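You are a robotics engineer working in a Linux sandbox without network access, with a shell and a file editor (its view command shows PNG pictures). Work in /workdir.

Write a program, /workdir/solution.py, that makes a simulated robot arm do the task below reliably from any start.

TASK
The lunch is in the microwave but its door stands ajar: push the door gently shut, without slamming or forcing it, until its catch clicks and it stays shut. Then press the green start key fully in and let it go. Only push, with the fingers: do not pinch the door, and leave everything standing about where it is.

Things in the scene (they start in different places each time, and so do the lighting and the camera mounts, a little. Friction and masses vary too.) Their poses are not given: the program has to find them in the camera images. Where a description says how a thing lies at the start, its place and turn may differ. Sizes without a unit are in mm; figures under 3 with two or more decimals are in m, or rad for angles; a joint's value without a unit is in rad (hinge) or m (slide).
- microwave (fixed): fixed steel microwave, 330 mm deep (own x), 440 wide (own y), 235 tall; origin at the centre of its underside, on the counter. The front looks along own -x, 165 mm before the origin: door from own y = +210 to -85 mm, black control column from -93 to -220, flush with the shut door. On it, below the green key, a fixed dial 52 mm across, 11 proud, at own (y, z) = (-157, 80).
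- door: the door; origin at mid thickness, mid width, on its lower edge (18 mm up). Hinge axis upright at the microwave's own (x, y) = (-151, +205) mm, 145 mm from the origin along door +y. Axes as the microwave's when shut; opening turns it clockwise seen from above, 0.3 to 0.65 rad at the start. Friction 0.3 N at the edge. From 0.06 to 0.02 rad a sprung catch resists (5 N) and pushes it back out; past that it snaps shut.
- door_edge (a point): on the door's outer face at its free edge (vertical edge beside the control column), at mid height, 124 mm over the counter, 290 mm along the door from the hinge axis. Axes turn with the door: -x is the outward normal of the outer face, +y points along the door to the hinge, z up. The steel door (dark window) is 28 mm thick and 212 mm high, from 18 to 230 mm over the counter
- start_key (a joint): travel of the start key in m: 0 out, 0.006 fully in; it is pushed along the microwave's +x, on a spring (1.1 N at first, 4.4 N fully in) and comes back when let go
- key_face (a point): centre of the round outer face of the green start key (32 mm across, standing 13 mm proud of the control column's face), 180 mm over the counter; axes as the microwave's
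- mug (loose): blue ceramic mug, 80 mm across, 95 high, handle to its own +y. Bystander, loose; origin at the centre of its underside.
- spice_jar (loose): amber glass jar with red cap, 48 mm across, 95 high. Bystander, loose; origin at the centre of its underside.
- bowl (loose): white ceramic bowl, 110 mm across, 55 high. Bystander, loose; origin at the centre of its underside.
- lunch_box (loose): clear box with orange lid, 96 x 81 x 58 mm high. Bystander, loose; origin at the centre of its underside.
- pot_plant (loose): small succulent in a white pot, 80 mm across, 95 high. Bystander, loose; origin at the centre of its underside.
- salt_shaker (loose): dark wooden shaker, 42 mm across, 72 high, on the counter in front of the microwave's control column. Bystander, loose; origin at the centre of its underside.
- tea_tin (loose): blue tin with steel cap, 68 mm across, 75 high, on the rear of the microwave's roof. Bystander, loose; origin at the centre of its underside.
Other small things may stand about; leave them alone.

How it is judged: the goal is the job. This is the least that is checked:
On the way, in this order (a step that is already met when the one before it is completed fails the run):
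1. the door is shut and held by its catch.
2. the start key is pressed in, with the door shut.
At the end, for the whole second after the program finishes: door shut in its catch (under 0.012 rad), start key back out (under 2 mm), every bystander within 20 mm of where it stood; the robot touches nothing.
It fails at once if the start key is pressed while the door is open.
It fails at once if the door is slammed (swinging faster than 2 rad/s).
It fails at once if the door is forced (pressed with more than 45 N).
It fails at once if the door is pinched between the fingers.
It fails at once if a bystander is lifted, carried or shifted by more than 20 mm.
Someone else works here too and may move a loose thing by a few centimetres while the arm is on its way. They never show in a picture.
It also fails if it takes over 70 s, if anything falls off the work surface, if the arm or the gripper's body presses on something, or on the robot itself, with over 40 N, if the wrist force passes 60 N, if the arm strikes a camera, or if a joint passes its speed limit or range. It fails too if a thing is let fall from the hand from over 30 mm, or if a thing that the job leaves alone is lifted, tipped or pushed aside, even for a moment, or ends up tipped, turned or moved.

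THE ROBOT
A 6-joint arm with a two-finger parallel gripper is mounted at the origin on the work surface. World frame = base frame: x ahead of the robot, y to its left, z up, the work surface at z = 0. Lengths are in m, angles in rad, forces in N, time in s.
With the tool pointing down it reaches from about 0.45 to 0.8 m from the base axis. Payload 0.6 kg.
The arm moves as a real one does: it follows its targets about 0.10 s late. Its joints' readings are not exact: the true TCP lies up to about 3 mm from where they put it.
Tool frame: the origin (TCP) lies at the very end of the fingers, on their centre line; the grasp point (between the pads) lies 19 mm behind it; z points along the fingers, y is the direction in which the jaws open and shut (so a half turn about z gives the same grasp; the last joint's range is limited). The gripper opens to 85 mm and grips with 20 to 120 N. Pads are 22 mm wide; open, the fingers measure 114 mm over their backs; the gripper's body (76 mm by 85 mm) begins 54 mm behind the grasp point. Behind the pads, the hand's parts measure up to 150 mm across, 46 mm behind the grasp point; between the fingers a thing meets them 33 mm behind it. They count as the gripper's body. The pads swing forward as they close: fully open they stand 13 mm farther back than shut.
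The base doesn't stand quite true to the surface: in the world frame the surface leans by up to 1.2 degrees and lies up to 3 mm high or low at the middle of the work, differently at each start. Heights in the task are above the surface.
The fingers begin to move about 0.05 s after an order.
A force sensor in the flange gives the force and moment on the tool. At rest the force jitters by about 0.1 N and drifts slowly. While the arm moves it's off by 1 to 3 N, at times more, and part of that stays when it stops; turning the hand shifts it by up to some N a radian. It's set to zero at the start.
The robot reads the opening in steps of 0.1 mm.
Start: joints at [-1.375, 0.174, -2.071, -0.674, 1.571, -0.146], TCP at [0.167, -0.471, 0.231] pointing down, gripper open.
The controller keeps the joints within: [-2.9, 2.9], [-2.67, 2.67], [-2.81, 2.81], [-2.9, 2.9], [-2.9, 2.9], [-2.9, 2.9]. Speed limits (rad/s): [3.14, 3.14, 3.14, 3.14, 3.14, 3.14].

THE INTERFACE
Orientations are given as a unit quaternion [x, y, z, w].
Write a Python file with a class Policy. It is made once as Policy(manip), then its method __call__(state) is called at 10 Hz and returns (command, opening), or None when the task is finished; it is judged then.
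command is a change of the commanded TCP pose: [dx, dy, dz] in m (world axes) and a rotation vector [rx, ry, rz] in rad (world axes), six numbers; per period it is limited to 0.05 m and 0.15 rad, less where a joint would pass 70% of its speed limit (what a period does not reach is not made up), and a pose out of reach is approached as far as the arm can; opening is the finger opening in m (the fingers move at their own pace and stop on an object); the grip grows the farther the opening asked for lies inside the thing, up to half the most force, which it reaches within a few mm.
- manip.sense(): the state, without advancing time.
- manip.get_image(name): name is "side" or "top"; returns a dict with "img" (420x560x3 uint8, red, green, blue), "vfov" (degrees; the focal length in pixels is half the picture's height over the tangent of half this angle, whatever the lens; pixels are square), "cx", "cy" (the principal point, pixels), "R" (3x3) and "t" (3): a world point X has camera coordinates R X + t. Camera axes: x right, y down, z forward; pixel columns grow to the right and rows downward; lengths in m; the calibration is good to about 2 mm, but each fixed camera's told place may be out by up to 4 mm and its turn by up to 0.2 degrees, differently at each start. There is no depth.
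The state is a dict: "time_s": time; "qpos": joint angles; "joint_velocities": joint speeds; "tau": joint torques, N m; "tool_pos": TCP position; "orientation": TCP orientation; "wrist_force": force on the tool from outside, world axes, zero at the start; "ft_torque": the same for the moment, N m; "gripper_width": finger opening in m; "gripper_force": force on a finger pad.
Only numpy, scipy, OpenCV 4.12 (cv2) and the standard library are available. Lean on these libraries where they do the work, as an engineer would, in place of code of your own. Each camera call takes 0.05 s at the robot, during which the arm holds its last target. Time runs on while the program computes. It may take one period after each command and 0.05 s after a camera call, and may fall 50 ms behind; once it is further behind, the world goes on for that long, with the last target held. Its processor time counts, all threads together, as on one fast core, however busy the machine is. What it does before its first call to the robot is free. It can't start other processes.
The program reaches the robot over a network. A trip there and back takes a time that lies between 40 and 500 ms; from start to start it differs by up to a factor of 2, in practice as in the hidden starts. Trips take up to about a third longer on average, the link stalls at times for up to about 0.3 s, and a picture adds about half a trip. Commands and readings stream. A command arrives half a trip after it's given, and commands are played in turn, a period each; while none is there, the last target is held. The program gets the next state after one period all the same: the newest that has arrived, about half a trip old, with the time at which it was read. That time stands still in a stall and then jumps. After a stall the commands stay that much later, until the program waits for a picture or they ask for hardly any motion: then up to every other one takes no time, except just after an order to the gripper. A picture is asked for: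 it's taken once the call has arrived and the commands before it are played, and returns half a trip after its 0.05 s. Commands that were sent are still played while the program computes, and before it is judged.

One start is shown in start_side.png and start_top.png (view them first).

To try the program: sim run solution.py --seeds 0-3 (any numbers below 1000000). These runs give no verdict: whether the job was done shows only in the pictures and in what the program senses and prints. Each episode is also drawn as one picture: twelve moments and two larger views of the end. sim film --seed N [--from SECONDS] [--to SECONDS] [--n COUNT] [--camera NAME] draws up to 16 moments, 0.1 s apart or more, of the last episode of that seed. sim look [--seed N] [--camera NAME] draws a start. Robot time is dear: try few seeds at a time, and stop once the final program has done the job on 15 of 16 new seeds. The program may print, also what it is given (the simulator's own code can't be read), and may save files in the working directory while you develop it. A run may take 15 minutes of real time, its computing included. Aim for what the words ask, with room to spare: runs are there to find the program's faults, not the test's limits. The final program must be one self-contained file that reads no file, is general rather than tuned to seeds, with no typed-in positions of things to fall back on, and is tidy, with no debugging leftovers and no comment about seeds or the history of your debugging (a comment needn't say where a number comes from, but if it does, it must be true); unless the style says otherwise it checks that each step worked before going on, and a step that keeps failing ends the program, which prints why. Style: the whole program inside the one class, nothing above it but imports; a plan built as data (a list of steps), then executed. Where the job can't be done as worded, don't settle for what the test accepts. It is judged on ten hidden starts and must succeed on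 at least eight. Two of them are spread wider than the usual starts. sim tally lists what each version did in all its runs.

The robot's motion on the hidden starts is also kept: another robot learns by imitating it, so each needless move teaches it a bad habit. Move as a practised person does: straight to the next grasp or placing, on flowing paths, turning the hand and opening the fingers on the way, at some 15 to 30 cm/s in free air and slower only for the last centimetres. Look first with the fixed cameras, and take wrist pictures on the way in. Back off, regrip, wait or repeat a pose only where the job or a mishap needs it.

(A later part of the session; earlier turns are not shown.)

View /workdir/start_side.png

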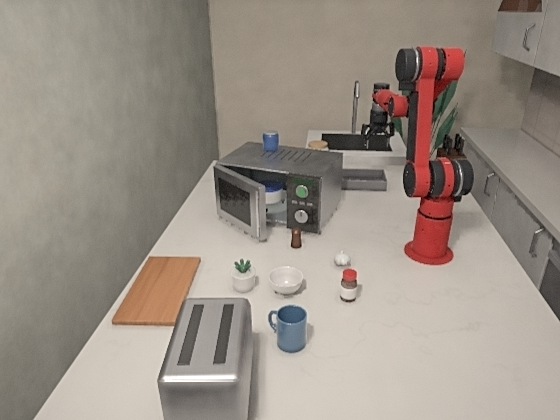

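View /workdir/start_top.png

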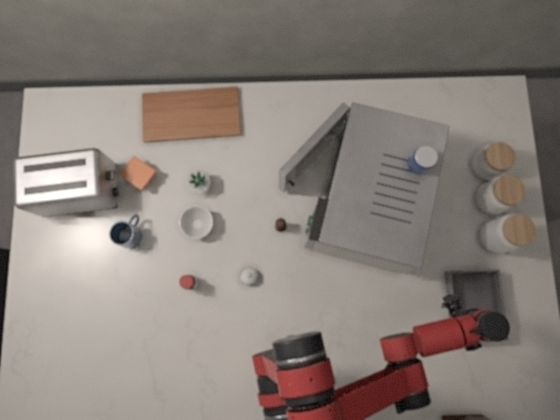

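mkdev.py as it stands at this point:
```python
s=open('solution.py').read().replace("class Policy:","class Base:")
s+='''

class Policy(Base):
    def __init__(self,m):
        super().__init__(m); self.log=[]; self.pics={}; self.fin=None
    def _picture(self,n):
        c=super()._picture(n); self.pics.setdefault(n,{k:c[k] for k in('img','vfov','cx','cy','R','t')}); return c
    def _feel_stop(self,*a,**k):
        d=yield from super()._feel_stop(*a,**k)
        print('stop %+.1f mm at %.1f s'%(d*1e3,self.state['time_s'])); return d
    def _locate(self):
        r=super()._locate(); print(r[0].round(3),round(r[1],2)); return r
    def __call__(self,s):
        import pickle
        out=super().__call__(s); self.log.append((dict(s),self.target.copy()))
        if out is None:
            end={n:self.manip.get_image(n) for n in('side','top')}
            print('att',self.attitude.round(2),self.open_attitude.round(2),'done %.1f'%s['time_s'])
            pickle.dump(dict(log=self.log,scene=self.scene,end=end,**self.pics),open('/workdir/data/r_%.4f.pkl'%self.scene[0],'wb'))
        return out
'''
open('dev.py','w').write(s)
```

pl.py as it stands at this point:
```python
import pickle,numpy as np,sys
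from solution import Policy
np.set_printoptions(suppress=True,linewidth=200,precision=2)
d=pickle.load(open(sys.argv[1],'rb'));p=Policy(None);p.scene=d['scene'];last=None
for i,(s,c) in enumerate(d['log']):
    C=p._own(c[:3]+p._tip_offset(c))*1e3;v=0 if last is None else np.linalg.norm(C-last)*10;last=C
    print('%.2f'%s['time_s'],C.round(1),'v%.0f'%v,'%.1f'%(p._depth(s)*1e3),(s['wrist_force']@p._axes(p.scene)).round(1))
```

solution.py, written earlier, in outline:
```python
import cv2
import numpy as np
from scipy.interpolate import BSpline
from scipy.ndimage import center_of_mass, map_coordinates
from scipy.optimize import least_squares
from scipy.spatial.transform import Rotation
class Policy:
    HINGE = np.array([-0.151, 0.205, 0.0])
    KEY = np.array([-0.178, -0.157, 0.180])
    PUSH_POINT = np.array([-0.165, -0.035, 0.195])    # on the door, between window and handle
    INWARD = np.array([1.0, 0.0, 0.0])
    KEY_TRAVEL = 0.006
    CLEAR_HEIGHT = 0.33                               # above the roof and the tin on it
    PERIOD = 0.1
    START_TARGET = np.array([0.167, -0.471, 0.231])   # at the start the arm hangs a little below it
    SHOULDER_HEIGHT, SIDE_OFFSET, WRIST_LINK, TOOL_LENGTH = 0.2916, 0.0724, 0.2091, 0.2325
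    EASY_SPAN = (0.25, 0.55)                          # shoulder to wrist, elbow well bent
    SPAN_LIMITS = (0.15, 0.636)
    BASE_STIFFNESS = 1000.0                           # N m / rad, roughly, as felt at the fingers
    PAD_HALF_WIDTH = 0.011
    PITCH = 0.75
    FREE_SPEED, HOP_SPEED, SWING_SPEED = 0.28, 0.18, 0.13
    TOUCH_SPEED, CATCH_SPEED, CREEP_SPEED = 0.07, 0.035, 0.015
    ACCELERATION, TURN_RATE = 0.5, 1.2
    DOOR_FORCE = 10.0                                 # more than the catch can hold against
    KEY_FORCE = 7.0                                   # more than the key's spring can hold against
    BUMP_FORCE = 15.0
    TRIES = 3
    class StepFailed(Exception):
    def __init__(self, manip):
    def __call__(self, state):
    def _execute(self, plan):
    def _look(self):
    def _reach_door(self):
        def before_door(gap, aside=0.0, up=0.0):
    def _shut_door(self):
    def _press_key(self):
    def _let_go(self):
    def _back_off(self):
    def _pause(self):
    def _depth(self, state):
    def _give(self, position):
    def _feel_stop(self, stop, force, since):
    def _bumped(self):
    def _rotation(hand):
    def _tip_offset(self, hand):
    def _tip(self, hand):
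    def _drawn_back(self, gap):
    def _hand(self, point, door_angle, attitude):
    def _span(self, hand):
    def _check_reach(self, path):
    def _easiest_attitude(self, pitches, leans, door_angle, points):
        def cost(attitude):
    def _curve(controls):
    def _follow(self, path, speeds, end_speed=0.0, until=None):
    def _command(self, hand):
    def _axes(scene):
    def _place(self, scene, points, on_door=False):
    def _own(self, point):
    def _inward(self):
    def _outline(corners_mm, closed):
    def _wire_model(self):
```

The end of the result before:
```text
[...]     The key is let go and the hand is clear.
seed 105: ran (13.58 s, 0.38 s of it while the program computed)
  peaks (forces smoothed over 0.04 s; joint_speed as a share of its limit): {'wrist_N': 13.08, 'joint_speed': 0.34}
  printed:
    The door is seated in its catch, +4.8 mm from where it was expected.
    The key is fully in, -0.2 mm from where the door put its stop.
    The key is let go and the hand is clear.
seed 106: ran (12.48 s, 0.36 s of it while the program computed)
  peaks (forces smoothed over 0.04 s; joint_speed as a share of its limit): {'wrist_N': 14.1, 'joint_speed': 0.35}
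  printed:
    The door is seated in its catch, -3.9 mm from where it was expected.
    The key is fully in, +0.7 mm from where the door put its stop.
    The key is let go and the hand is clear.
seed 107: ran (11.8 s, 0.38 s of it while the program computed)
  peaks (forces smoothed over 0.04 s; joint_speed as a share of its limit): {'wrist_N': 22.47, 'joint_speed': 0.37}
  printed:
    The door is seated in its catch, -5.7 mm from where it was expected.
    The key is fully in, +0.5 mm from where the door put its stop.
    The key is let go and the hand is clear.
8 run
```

```bash
cd /workdir; sim run solution.py --seeds 108-115 | grep -v drawn; cat > ends.py <<'E'
import cv2,glob,numpy as np
for k,S in enumerate((range(100,108),range(108,116))):
    T=[]
    for s in S:
        im=cv2.imread(glob.glob(f'pics/film_*_{s}.png')[-1]);a=cv2.resize(im[30:200,60:260],None,fx=1.76,fy=1.76)[:299]
        t=np.hstack([a,im[730:1029,130:500],im[760:1059,740:1040]]);cv2.putText(t,str(s),(5,20),0,.7,(0,255,255),2);T.append(t)
    cv2.imwrite(f'e{k}.png',np.vstack([np.hstack(T[i:i+2]) for i in range(0,8,2)]))
E
python3 ends.py; sim tally
```

View /workdir/e0.png

View /workdir/e1.png

```text
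seed 108: ran (13.04 s, 0.38 s of it while the program computed)
  peaks (forces smoothed over 0.04 s; joint_speed as a share of its limit): {'wrist_N': 13.46, 'joint_speed': 0.37}
  printed:
    The door is seated in its catch, -2.0 mm from where it was expected.
    The key is fully in, +0.3 mm from where the door put its stop.
    The key is let go and the hand is clear.
seed 109: ran (11.75 s, 0.38 s of it while the program computed)
  peaks (forces smoothed over 0.04 s; joint_speed as a share of its limit): {'wrist_N': 21.06, 'joint_speed': 0.35}
  printed:
    The door is seated in its catch, -8.5 mm from where it was expected.
    The key is fully in, +0.1 mm from where the door put its stop.
    The key is let go and the hand is clear.
seed 110: ran (21.05 s, 0.4 s of it while the program computed)
  peaks (forces smoothed over 0.04 s; joint_speed as a share of its limit): {'wrist_N': 19.8, 'joint_speed': 0.34}
  printed:
    The door is seated in its catch, +0.5 mm from where it was expected.
    Could not press the start key: the finger stops +3 mm from the key's stop.
    Could not press the start key: the finger stops +3 mm from the key's stop.
    Could not press the start key: the finger stops +3 mm from the key's stop.
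    Giving up.
seed 111: ran (12.01 s, 0.39 s of it while the program computed)
  peaks (forces smoothed over 0.04 s; joint_speed as a share of its limit): {'wrist_N': 18.78, 'joint_speed': 0.36}
  printed:
    The door is seated in its catch, -6.9 mm from where it was expected.
    The key is fully in, +0.4 mm from where the door put its stop.
    The key is let go and the hand is clear.
seed 112: ran (13.17 s, 0.43 s of it while the program computed)
  peaks (forces smoothed over 0.04 s; joint_speed as a share of its limit): {'wrist_N': 15.66, 'joint_speed': 0.38}
  printed:
    The door is seated in its catch, +1.8 mm from where it was expected.
    The key is fully in, -0.3 mm from where the door put its stop.
    The key is let go and the hand is clear.
seed 113: ran (12.91 s, 0.37 s of it while the program computed)
  peaks (forces smoothed over 0.04 s; joint_speed as a share of its limit): {'wrist_N': 22.17, 'joint_speed': 0.35}
  printed:
    The door is seated in its catch, +0.2 mm from where it was expected.
    The key is fully in, +0.3 mm from where the door put its stop.
    The key is let go and the hand is clear.
seed 114: ran (11.54 s, 0.4 s of it while the program computed)
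  peaks (forces smoothed over 0.04 s; joint_speed as a share of its limit): {'wrist_N': 29.96, 'joint_speed': 0.31}
  printed:
    The door is seated in its catch, -6.1 mm from where it was expected.
    The key is fully in, +0.5 mm from where the door put its stop.
    The key is let go and the hand is clear.
seed 115: ran (12.5 s, 0.4 s of it while the program computed)
  peaks (forces smoothed over 0.04 s; joint_speed as a share of its limit): {'wrist_N': 14.87, 'joint_speed': 0.36}
  printed:
    The door is seated in its catch, -0.3 mm from where it was expected.
    The key is fully in, +0.3 mm from where the door put its stop.
    The key is let go and the hand is clear.
8 run
version 1, probe.py: 2 runs, on seeds 0-1; peak wrist force 0 N, highest fall 0 mm, largest shift of a thing to be left alone 0 mm
version 2, probe.py: 10 runs, on seeds 2-11; peak wrist force 0 N, highest fall 0 mm, largest shift of a thing to be left alone 0 mm
version 3, exp1.py: 1 runs, on seeds 4; peak wrist force 61 N, highest fall 0 mm, largest shift of a thing to be left alone 0 mm
version 4, exp2.py: 1 runs, on seeds 4; peak wrist force 3 N, highest fall 0 mm, largest shift of a thing to be left alone 0 mm
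version 5, exp3.py: 1 runs, on seeds 4; peak wrist force 3 N, highest fall 0 mm, largest shift of a thing to be left alone 0 mm
version 6, exp3.py: 1 runs, on seeds 4; peak wrist force 15 N, highest fall 0 mm, largest shift of a thing to be left alone 0 mm
version 7, dev.py: 4 runs, on seeds 0-3; peak wrist force 36 N, highest fall 0 mm, largest shift of a thing to be left alone 0 mm
version 8, dev.py: 4 runs, on seeds 1,3,5-6; peak wrist force 24 N, highest fall 0 mm, largest shift of a thing to be left alone 0 mm
version 9, solution.py as it stands: 16 runs, on seeds 100-115; peak wrist force 30 N, highest fall 0 mm, largest shift of a thing to be left alone 0 mm
```

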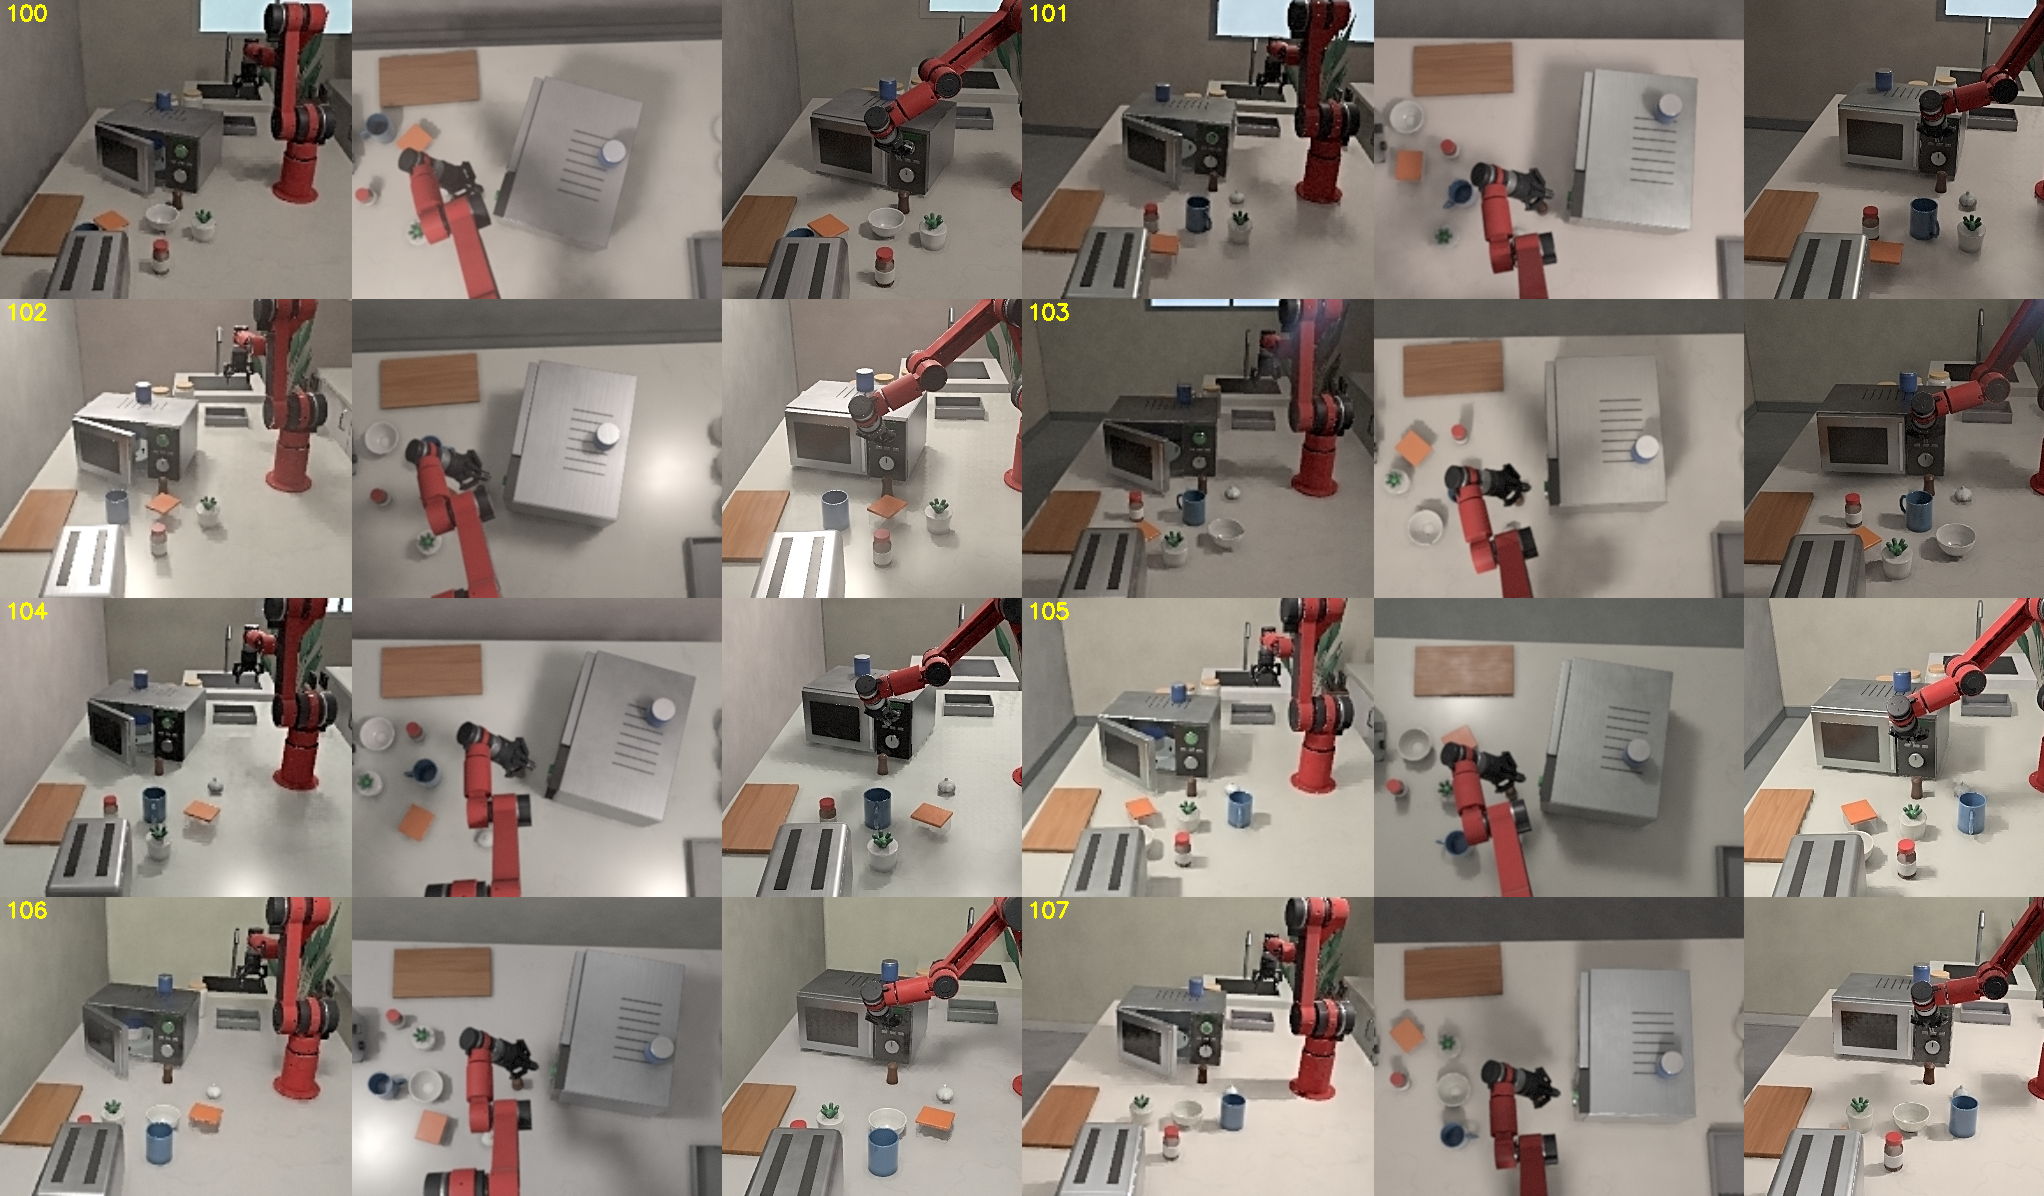

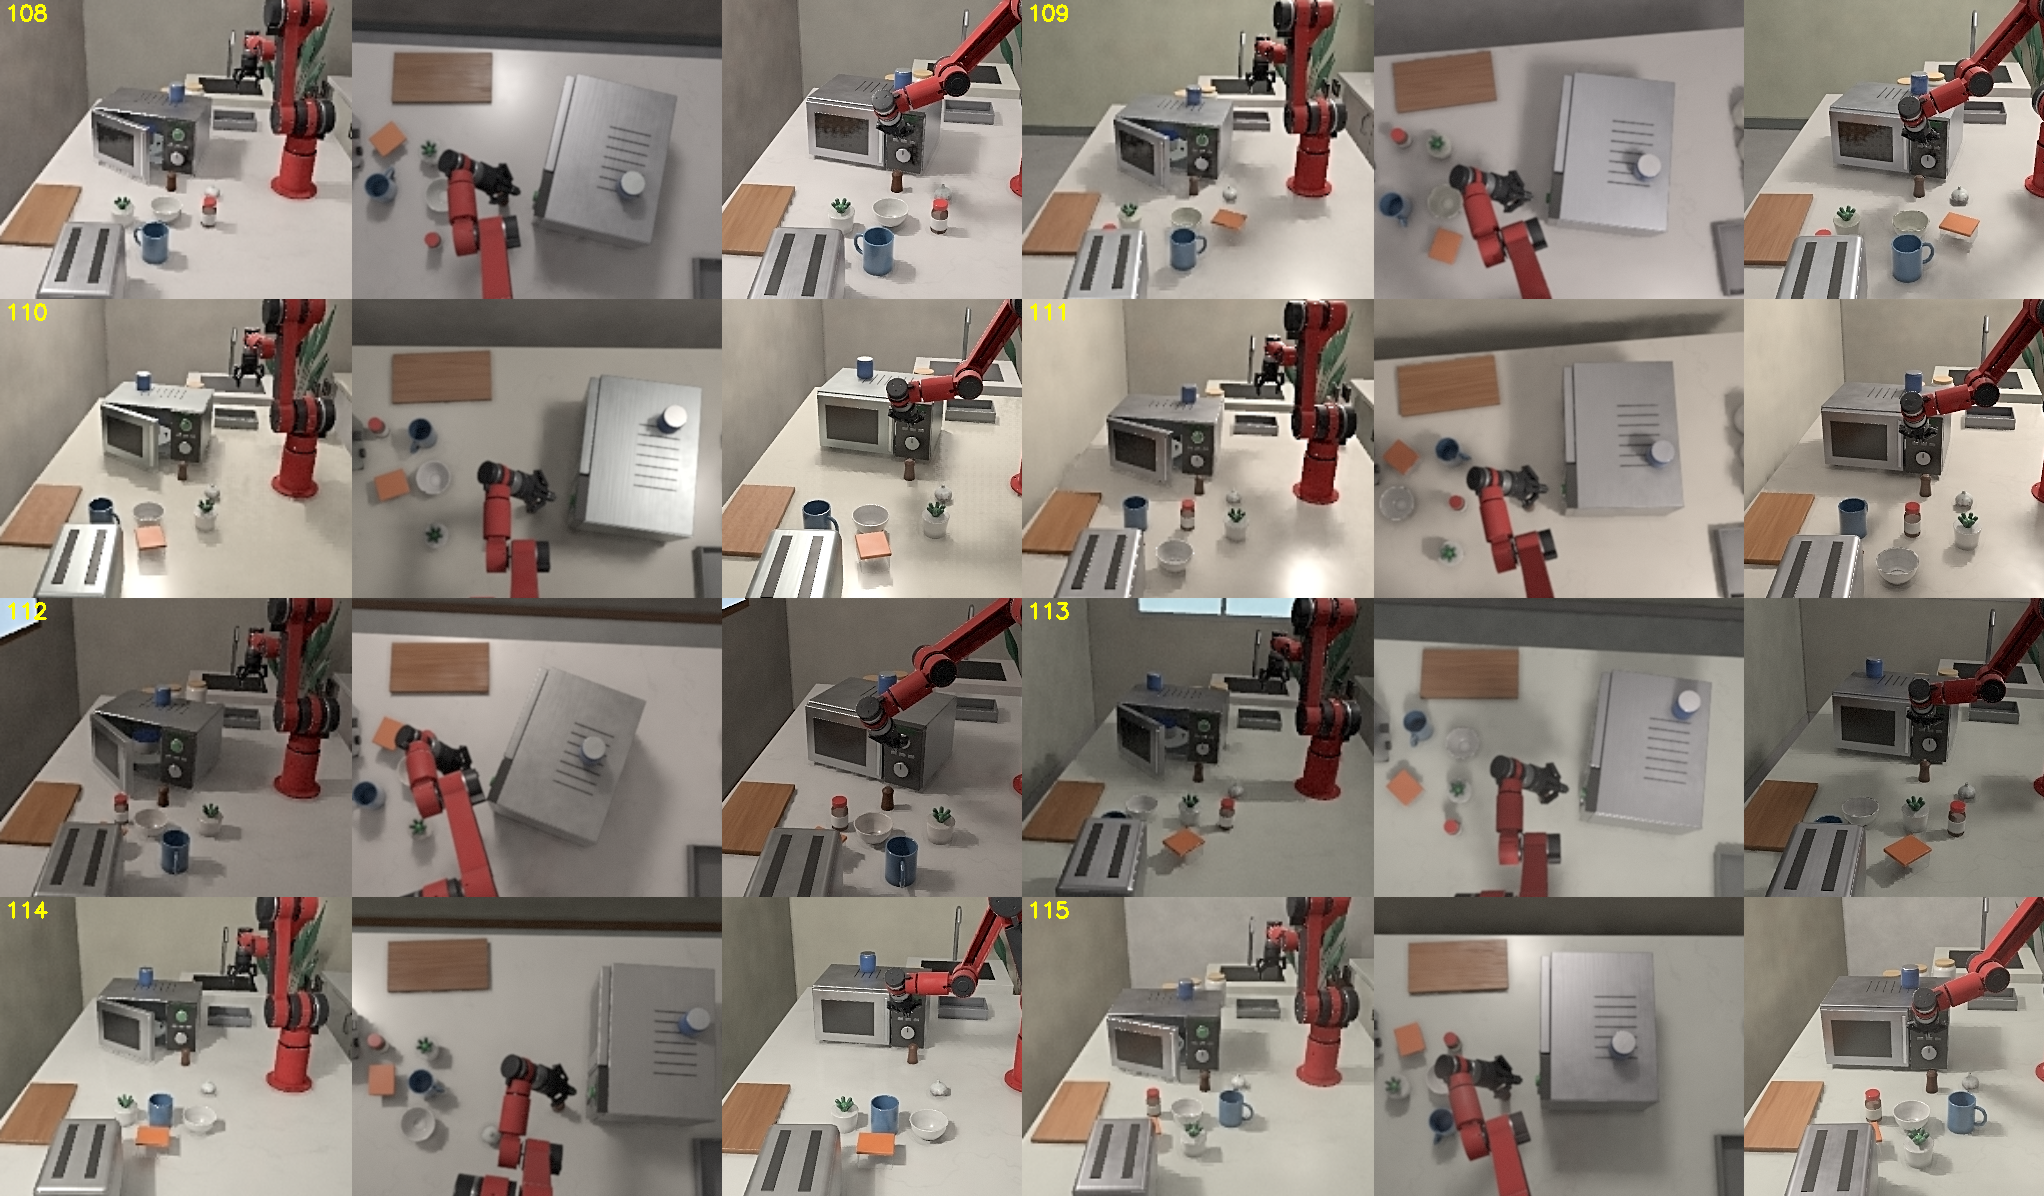

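```bash
cd /workdir; sim film --seed 110 --from 8 --to 11.5 --n 4 --camera side;  sim film --seed 110 --from 8 --to 11.5 --n 4 --camera top; sim look --seed 110; python3 -c "
import cv2,glob
for f in glob.glob('pics/part*110.png')+glob.glob('pics/look*'): print(f,cv2.imread(f).shape)"
```

```text
picture: /workdir/pics/part_2_110.png
picture: /workdir/pics/part_3_110.png
picture: /workdir/pics/look_2.png
pics/part_3_110.png (900, 1200, 3)
pics/part_2_110.png (900, 1200, 3)
pics/look_1.png (420, 560, 3)
pics/look_2.png (420, 560, 3)
```

View /workdir/pics/part_2_110.png

View /workdir/pics/part_3_110.png

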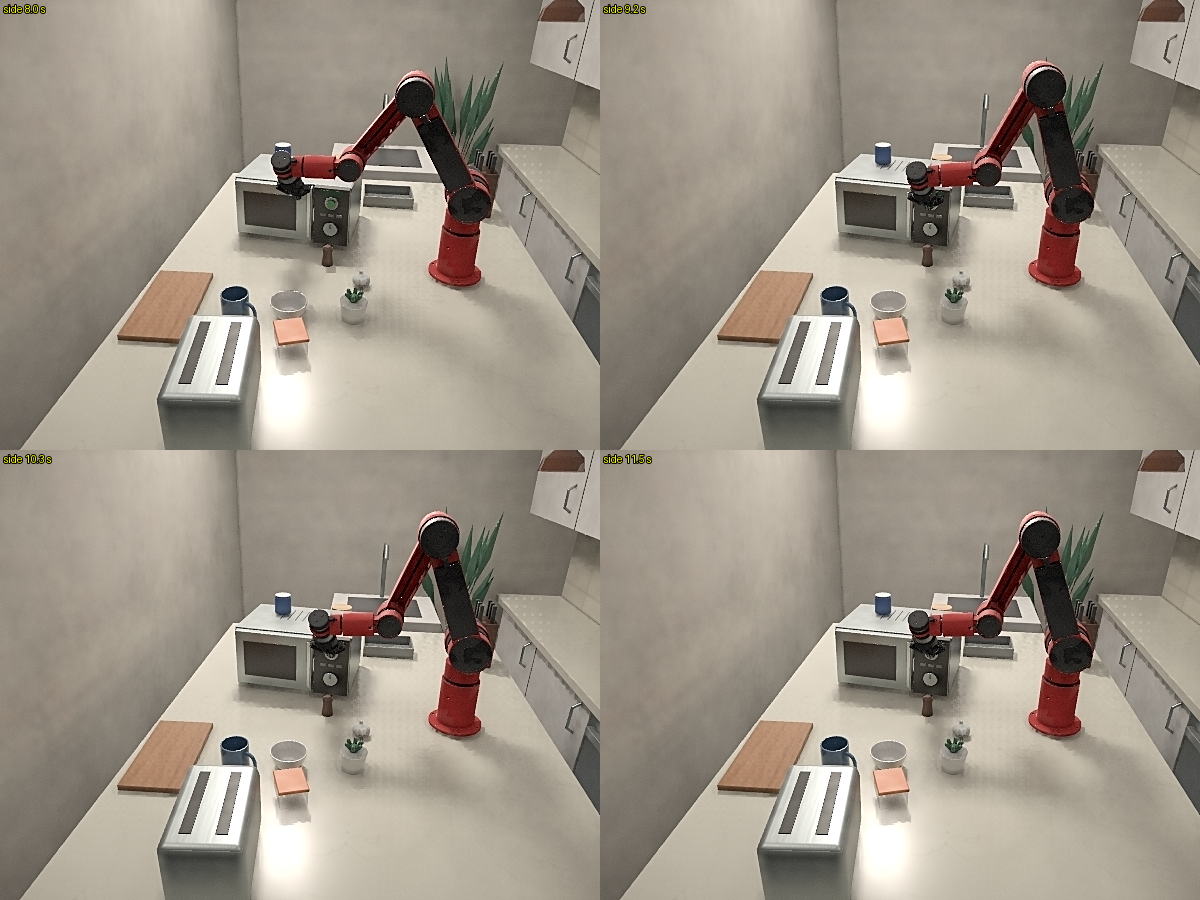

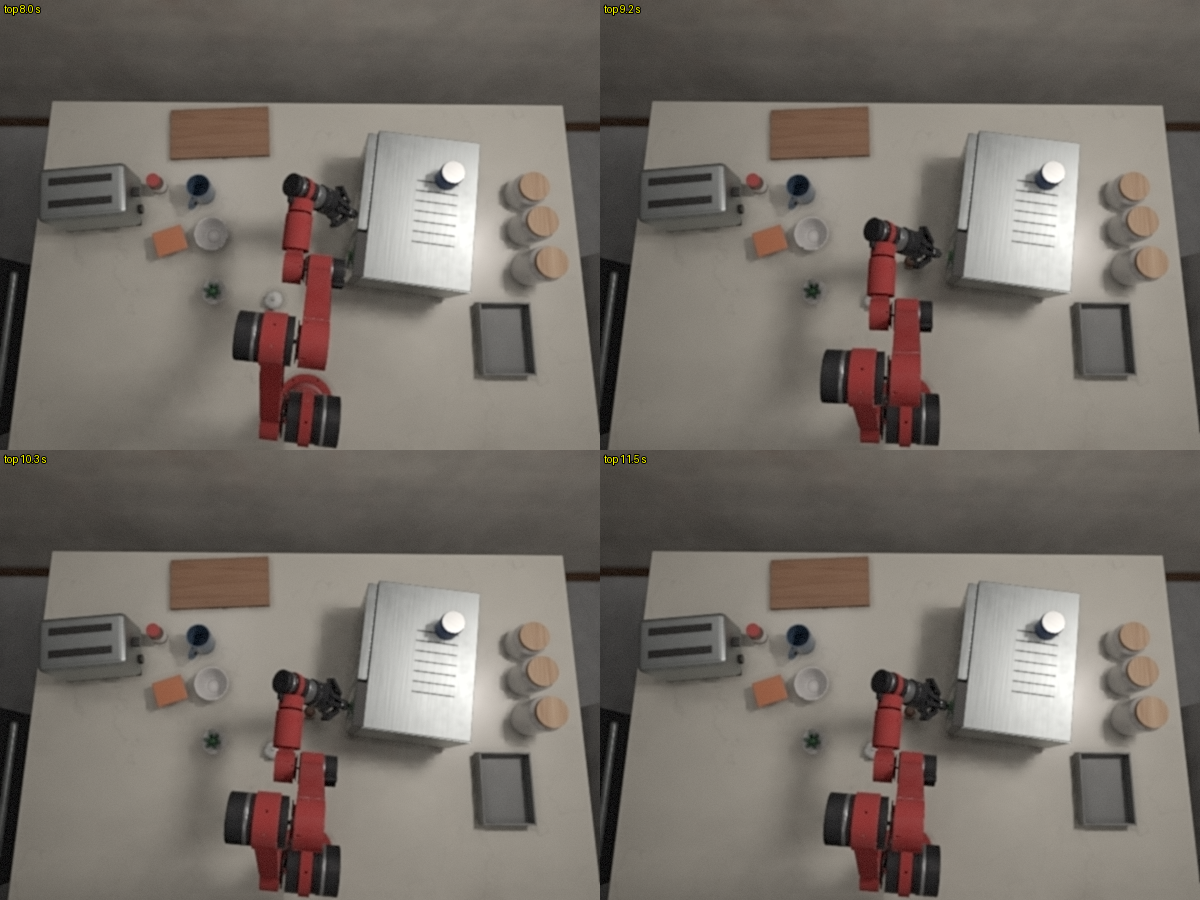

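```bash
cd /workdir; python3 mkdev.py; sim run dev.py --seeds 110; f=$(ls -t data/r_*|head -1); python3 pl.py $f | sed -n 55,115p; cat > tv5.py <<'E'
import pickle,cv2,numpy as np,sys
from solution import Policy as P
np.set_printoptions(suppress=True,precision=4)
d=pickle.load(open(sys.argv[1],'rb'))
class M:
    def get_image(s,n): return d[n]
p=P(M());r=p._refine;L=[];p._refine=lambda *a:(L.append(r(*a)),L[-1])[1];p._locate();print(L);fit=L[-1][0];row=[];cams={n:p._picture(n) for n in('side','top')}
for n,c in cams.items():
    o=p._project(c,fit,np.array([[-.07,0,.13]]))[0].astype(int)-100
    im=cv2.resize(c['img'][o[1]:o[1]+200,o[0]:o[0]+200,::-1],None,fx=5,fy=5,interpolation=cv2.INTER_CUBIC)
    for e in p._wire_model():
        if e['camera']==n:
            for u in p._edge_pixels(cams,e,fit)[0]: cv2.circle(im,tuple(((u-o+.5)*5-.5).round().astype(int)),2,(0,255,255),-1)
    cv2.circle(im,tuple(((p._project(c,fit,p.KEY[None])[0]-o+.5)*5).astype(int)),3,(0,0,255),-1);row.append(im)
cv2.imwrite('z.png',np.hstack(row))
E
python3 tv5.py $f
```

View /workdir/z.png

```text
seed 110: ran (21.82 s, 0.4 s of it while the program computed)
  peaks (forces smoothed over 0.04 s; joint_speed as a share of its limit): {'wrist_N': 19.8, 'joint_speed': 0.34}
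  printed:
    [ 0.555 -0.318  0.002  0.002 -0.    -1.724  0.389] 0.73
    stop +0.5 mm at 7.6 s
    The door is seated in its catch, +0.5 mm from where it was expected.
    stop +3.2 mm at 10.9 s
    Could not press the start key: the finger stops +3 mm from the key's stop.
    stop +3.3 mm at 14.8 s
    Could not press the start key: the finger stops +3 mm from the key's stop.
    stop +3.2 mm at 18.5 s
    Could not press the start key: the finger stops +3 mm from the key's stop.
    Giving up.
    att [ 0.75 -0.  ] [0.75 0.  ] done 19.4
seed 110 drawn, picture: /workdir/pics/film_41_110.png
1 run
6.71 [-165.  -35.  195.] v0 -174.7 [-9.5 -2.1 -5.5]
6.81 [-165.  -35.  195.] v0 -171.6 [-8.1 -4.2 -4.9]
6.87 [-164.8  -35.   195. ] v2 -169.0 [-5.4 -5.5 -3.3]
7.01 [-163.3  -35.   195. ] v15 -165.5 [-5.2 -4.7 -2.3]
7.09 [-161.8  -35.   195. ] v15 -164.8 [-6.  -4.7 -2.2]
7.19 [-161.  -35.  195.] v8 -164.8 [-6.5 -5.1 -1. ]
7.28 [-160.7  -35.   195. ] v4 -164.8 [-5.9 -5.  -1. ]
7.39 [-160.4  -35.   195. ] v3 -164.7 [-7.  -5.  -0.3]
7.51 [-160.2  -35.   195. ] v2 -164.6 [-12.6  -7.5   2.6]
7.58 [-162.7  -35.1  195. ] v25 -164.5 [-15.5  -9.8   5.1]
7.71 [-170.1  -35.9  194.9] v74 -164.5 [-18.3 -12.    6.3]
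7.80 [-181.7  -39.9  194.4] v123 -164.5 [-18.7 -12.9   6.8]
7.91 [-192.9  -48.6  193.3] v142 -164.5 [-19.7 -13.2   7.1]
7.99 [-201.8  -62.3  191.6] v164 -164.5 [-20.2 -12.9   7.3]
8.06 [-207.5  -79.1  189.6] v179 -164.5 [-17.2  -9.9   6.4]
8.18 [-210.1  -96.7  187.4] v179 -166.4 [-3.1 -4.2 -2. ]
8.31 [-210.6 -114.5  185.2] v179 -180.1 [-4.  -4.1 -2.3]
8.40 [-209.1 -132.   183.1] v177 -191.0 [-5.9 -5.  -2.7]
8.46 [-205.4 -145.3  181.4] v139 -196.9 [-5.1 -6.6 -2.3]
8.59 [-199.4 -152.7  180.5] v95 -206.3 [-4.3 -4.3 -3.4]
8.69 [-191.6 -155.8  180.1] v85 -209.6 [-3.6 -4.3 -2. ]
8.81 [-185.6 -156.6  180. ] v60 -210.4 [-4.8 -5.2 -2.8]
8.91 [-181.5 -156.9  180. ] v41 -209.0 [-4.  -4.1 -2.2]
9.01 [-178.4 -157.   180. ] v32 -205.9 [-4.8 -5.9 -3. ]
9.07 [-175.7 -157.   180. ] v27 -202.3 [-3.7 -5.5 -3. ]
9.14 [-173.4 -157.   180. ] v23 -197.9 [-5.  -4.6 -1.6]
9.30 [-171.5 -157.   180. ] v19 -187.2 [-4.5 -4.9 -2. ]
9.39 [-169.9 -157.   180. ] v16 -182.9 [-4.5 -4.2 -1.7]
9.48 [-169.9 -157.   180. ] v0 -179.5 [-5.1 -4.6 -2.6]
9.61 [-169.9 -157.   180. ] v0 -175.8 [-5.  -4.5 -2.3]
9.71 [-169.9 -157.   180. ] v0 -173.8 [-6.5 -5.8 -1.3]
9.81 [-169.9 -157.   180. ] v0 -171.9 [-7.7 -5.4 -1. ]
9.91 [-169.2 -157.   180. ] v7 -170.5 [-8.1 -5.1 -0. ]
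9.98 [-168.7 -157.   180. ] v5 -170.2 [-8.1 -4.6 -0.9]
10.05 [-168.4 -157.   180. ] v3 -170.1 [-8.4 -4.5 -0.8]
10.19 [-168.2 -157.   180. ] v3 -170.0 [-8.3 -4.4 -0.8]
10.31 [-167.9 -157.   180. ] v2 -169.8 [-8.7 -3.8 -0.9]
10.38 [-167.6 -157.   180. ] v4 -169.4 [-8.7 -3.8 -0.8]
10.51 [-167. -157.  180.] v5 -168.7 [-9.  -3.  -0.7]
10.61 [-166.6 -157.   180. ] v4 -168.4 [-9.6 -3.3 -0.4]
10.69 [-166.4 -157.   180. ] v3 -168.4 [-10.7  -3.3  -0. ]
10.77 [-166.2 -157.   180. ] v2 -168.3 [-11.2  -3.5   0. ]
10.91 [-168.2 -157.   180. ] v20 -168.3 [-13.3  -4.9   1.3]
10.99 [-174.1 -157.   180. ] v59 -168.2 [-15.   -5.3   2.2]
11.11 [-183.9 -157.   180. ] v99 -168.2 [-16.5  -6.3   3.3]
11.19 [-196.8 -157.   180. ] v128 -168.1 [-17.6  -7.1   3.7]
11.26 [-206.6 -157.   180. ] v99 -168.1 [-17.9  -7.3   4.2]
11.38 [-212.6 -157.   180. ] v59 -168.3 [-13.1  -3.8   2.5]
11.38 [-214.5 -157.   180. ] v20 -168.3 [-13.1  -3.8   2.5]
11.59 [-214.5 -157.   180. ] v0 -179.9 [-3.5 -5.5 -2.9]
11.70 [-214.5 -157.   180. ] v0 -192.2 [-5.5 -5.2 -2.2]
11.77 [-214.5 -157.   180. ] v0 -197.5 [-3.8 -3.3 -2.8]
11.88 [-216.7 -157.   180. ] v22 -206.9 [-4.4 -4.4 -2.7]
11.99 [-220.3 -157.   180. ] v36 -211.8 [-4.1 -5.1 -2.3]
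12.11 [-219.6 -157.   180. ] v7 -213.2 [-3.9 -4.7 -1.9]
12.19 [-214.5 -157.   180. ] v50 -213.5 [-4.2 -4.9 -2. ]
12.31 [-205.2 -157.   180. ] v94 -213.9 [-4.  -4.8 -2.2]
12.38 [-195.4 -157.   180. ] v97 -214.8 [-4.8 -4.1 -2.4]
12.51 [-188.6 -157.   180. ] v68 -218.9 [-5.3 -4.6 -2.4]
12.61 [-183.9 -157.   180. ] v48 -219.6 [-4.5 -4.3 -2.2]
12.68 [-180.5 -157.   180. ] v34 -217.7 [-5.3 -4.5 -2.1]
[(array([     0.5541,     -0.316 ,      0.0018,      0.0051,      0.0047,
           -1.7184, 505576.6602,     -1.0816,     -1.3512,     -0.3771,
            0.9115]), np.float64(0.654911838790932)), (array([ 0.5553, -0.3176,  0.0022,  0.002 , -0.0004, -1.7236,  0.3894,
       -1.0588, -1.6495, -0.4495,  0.9247]), np.float64(0.7282415630550622))]
```

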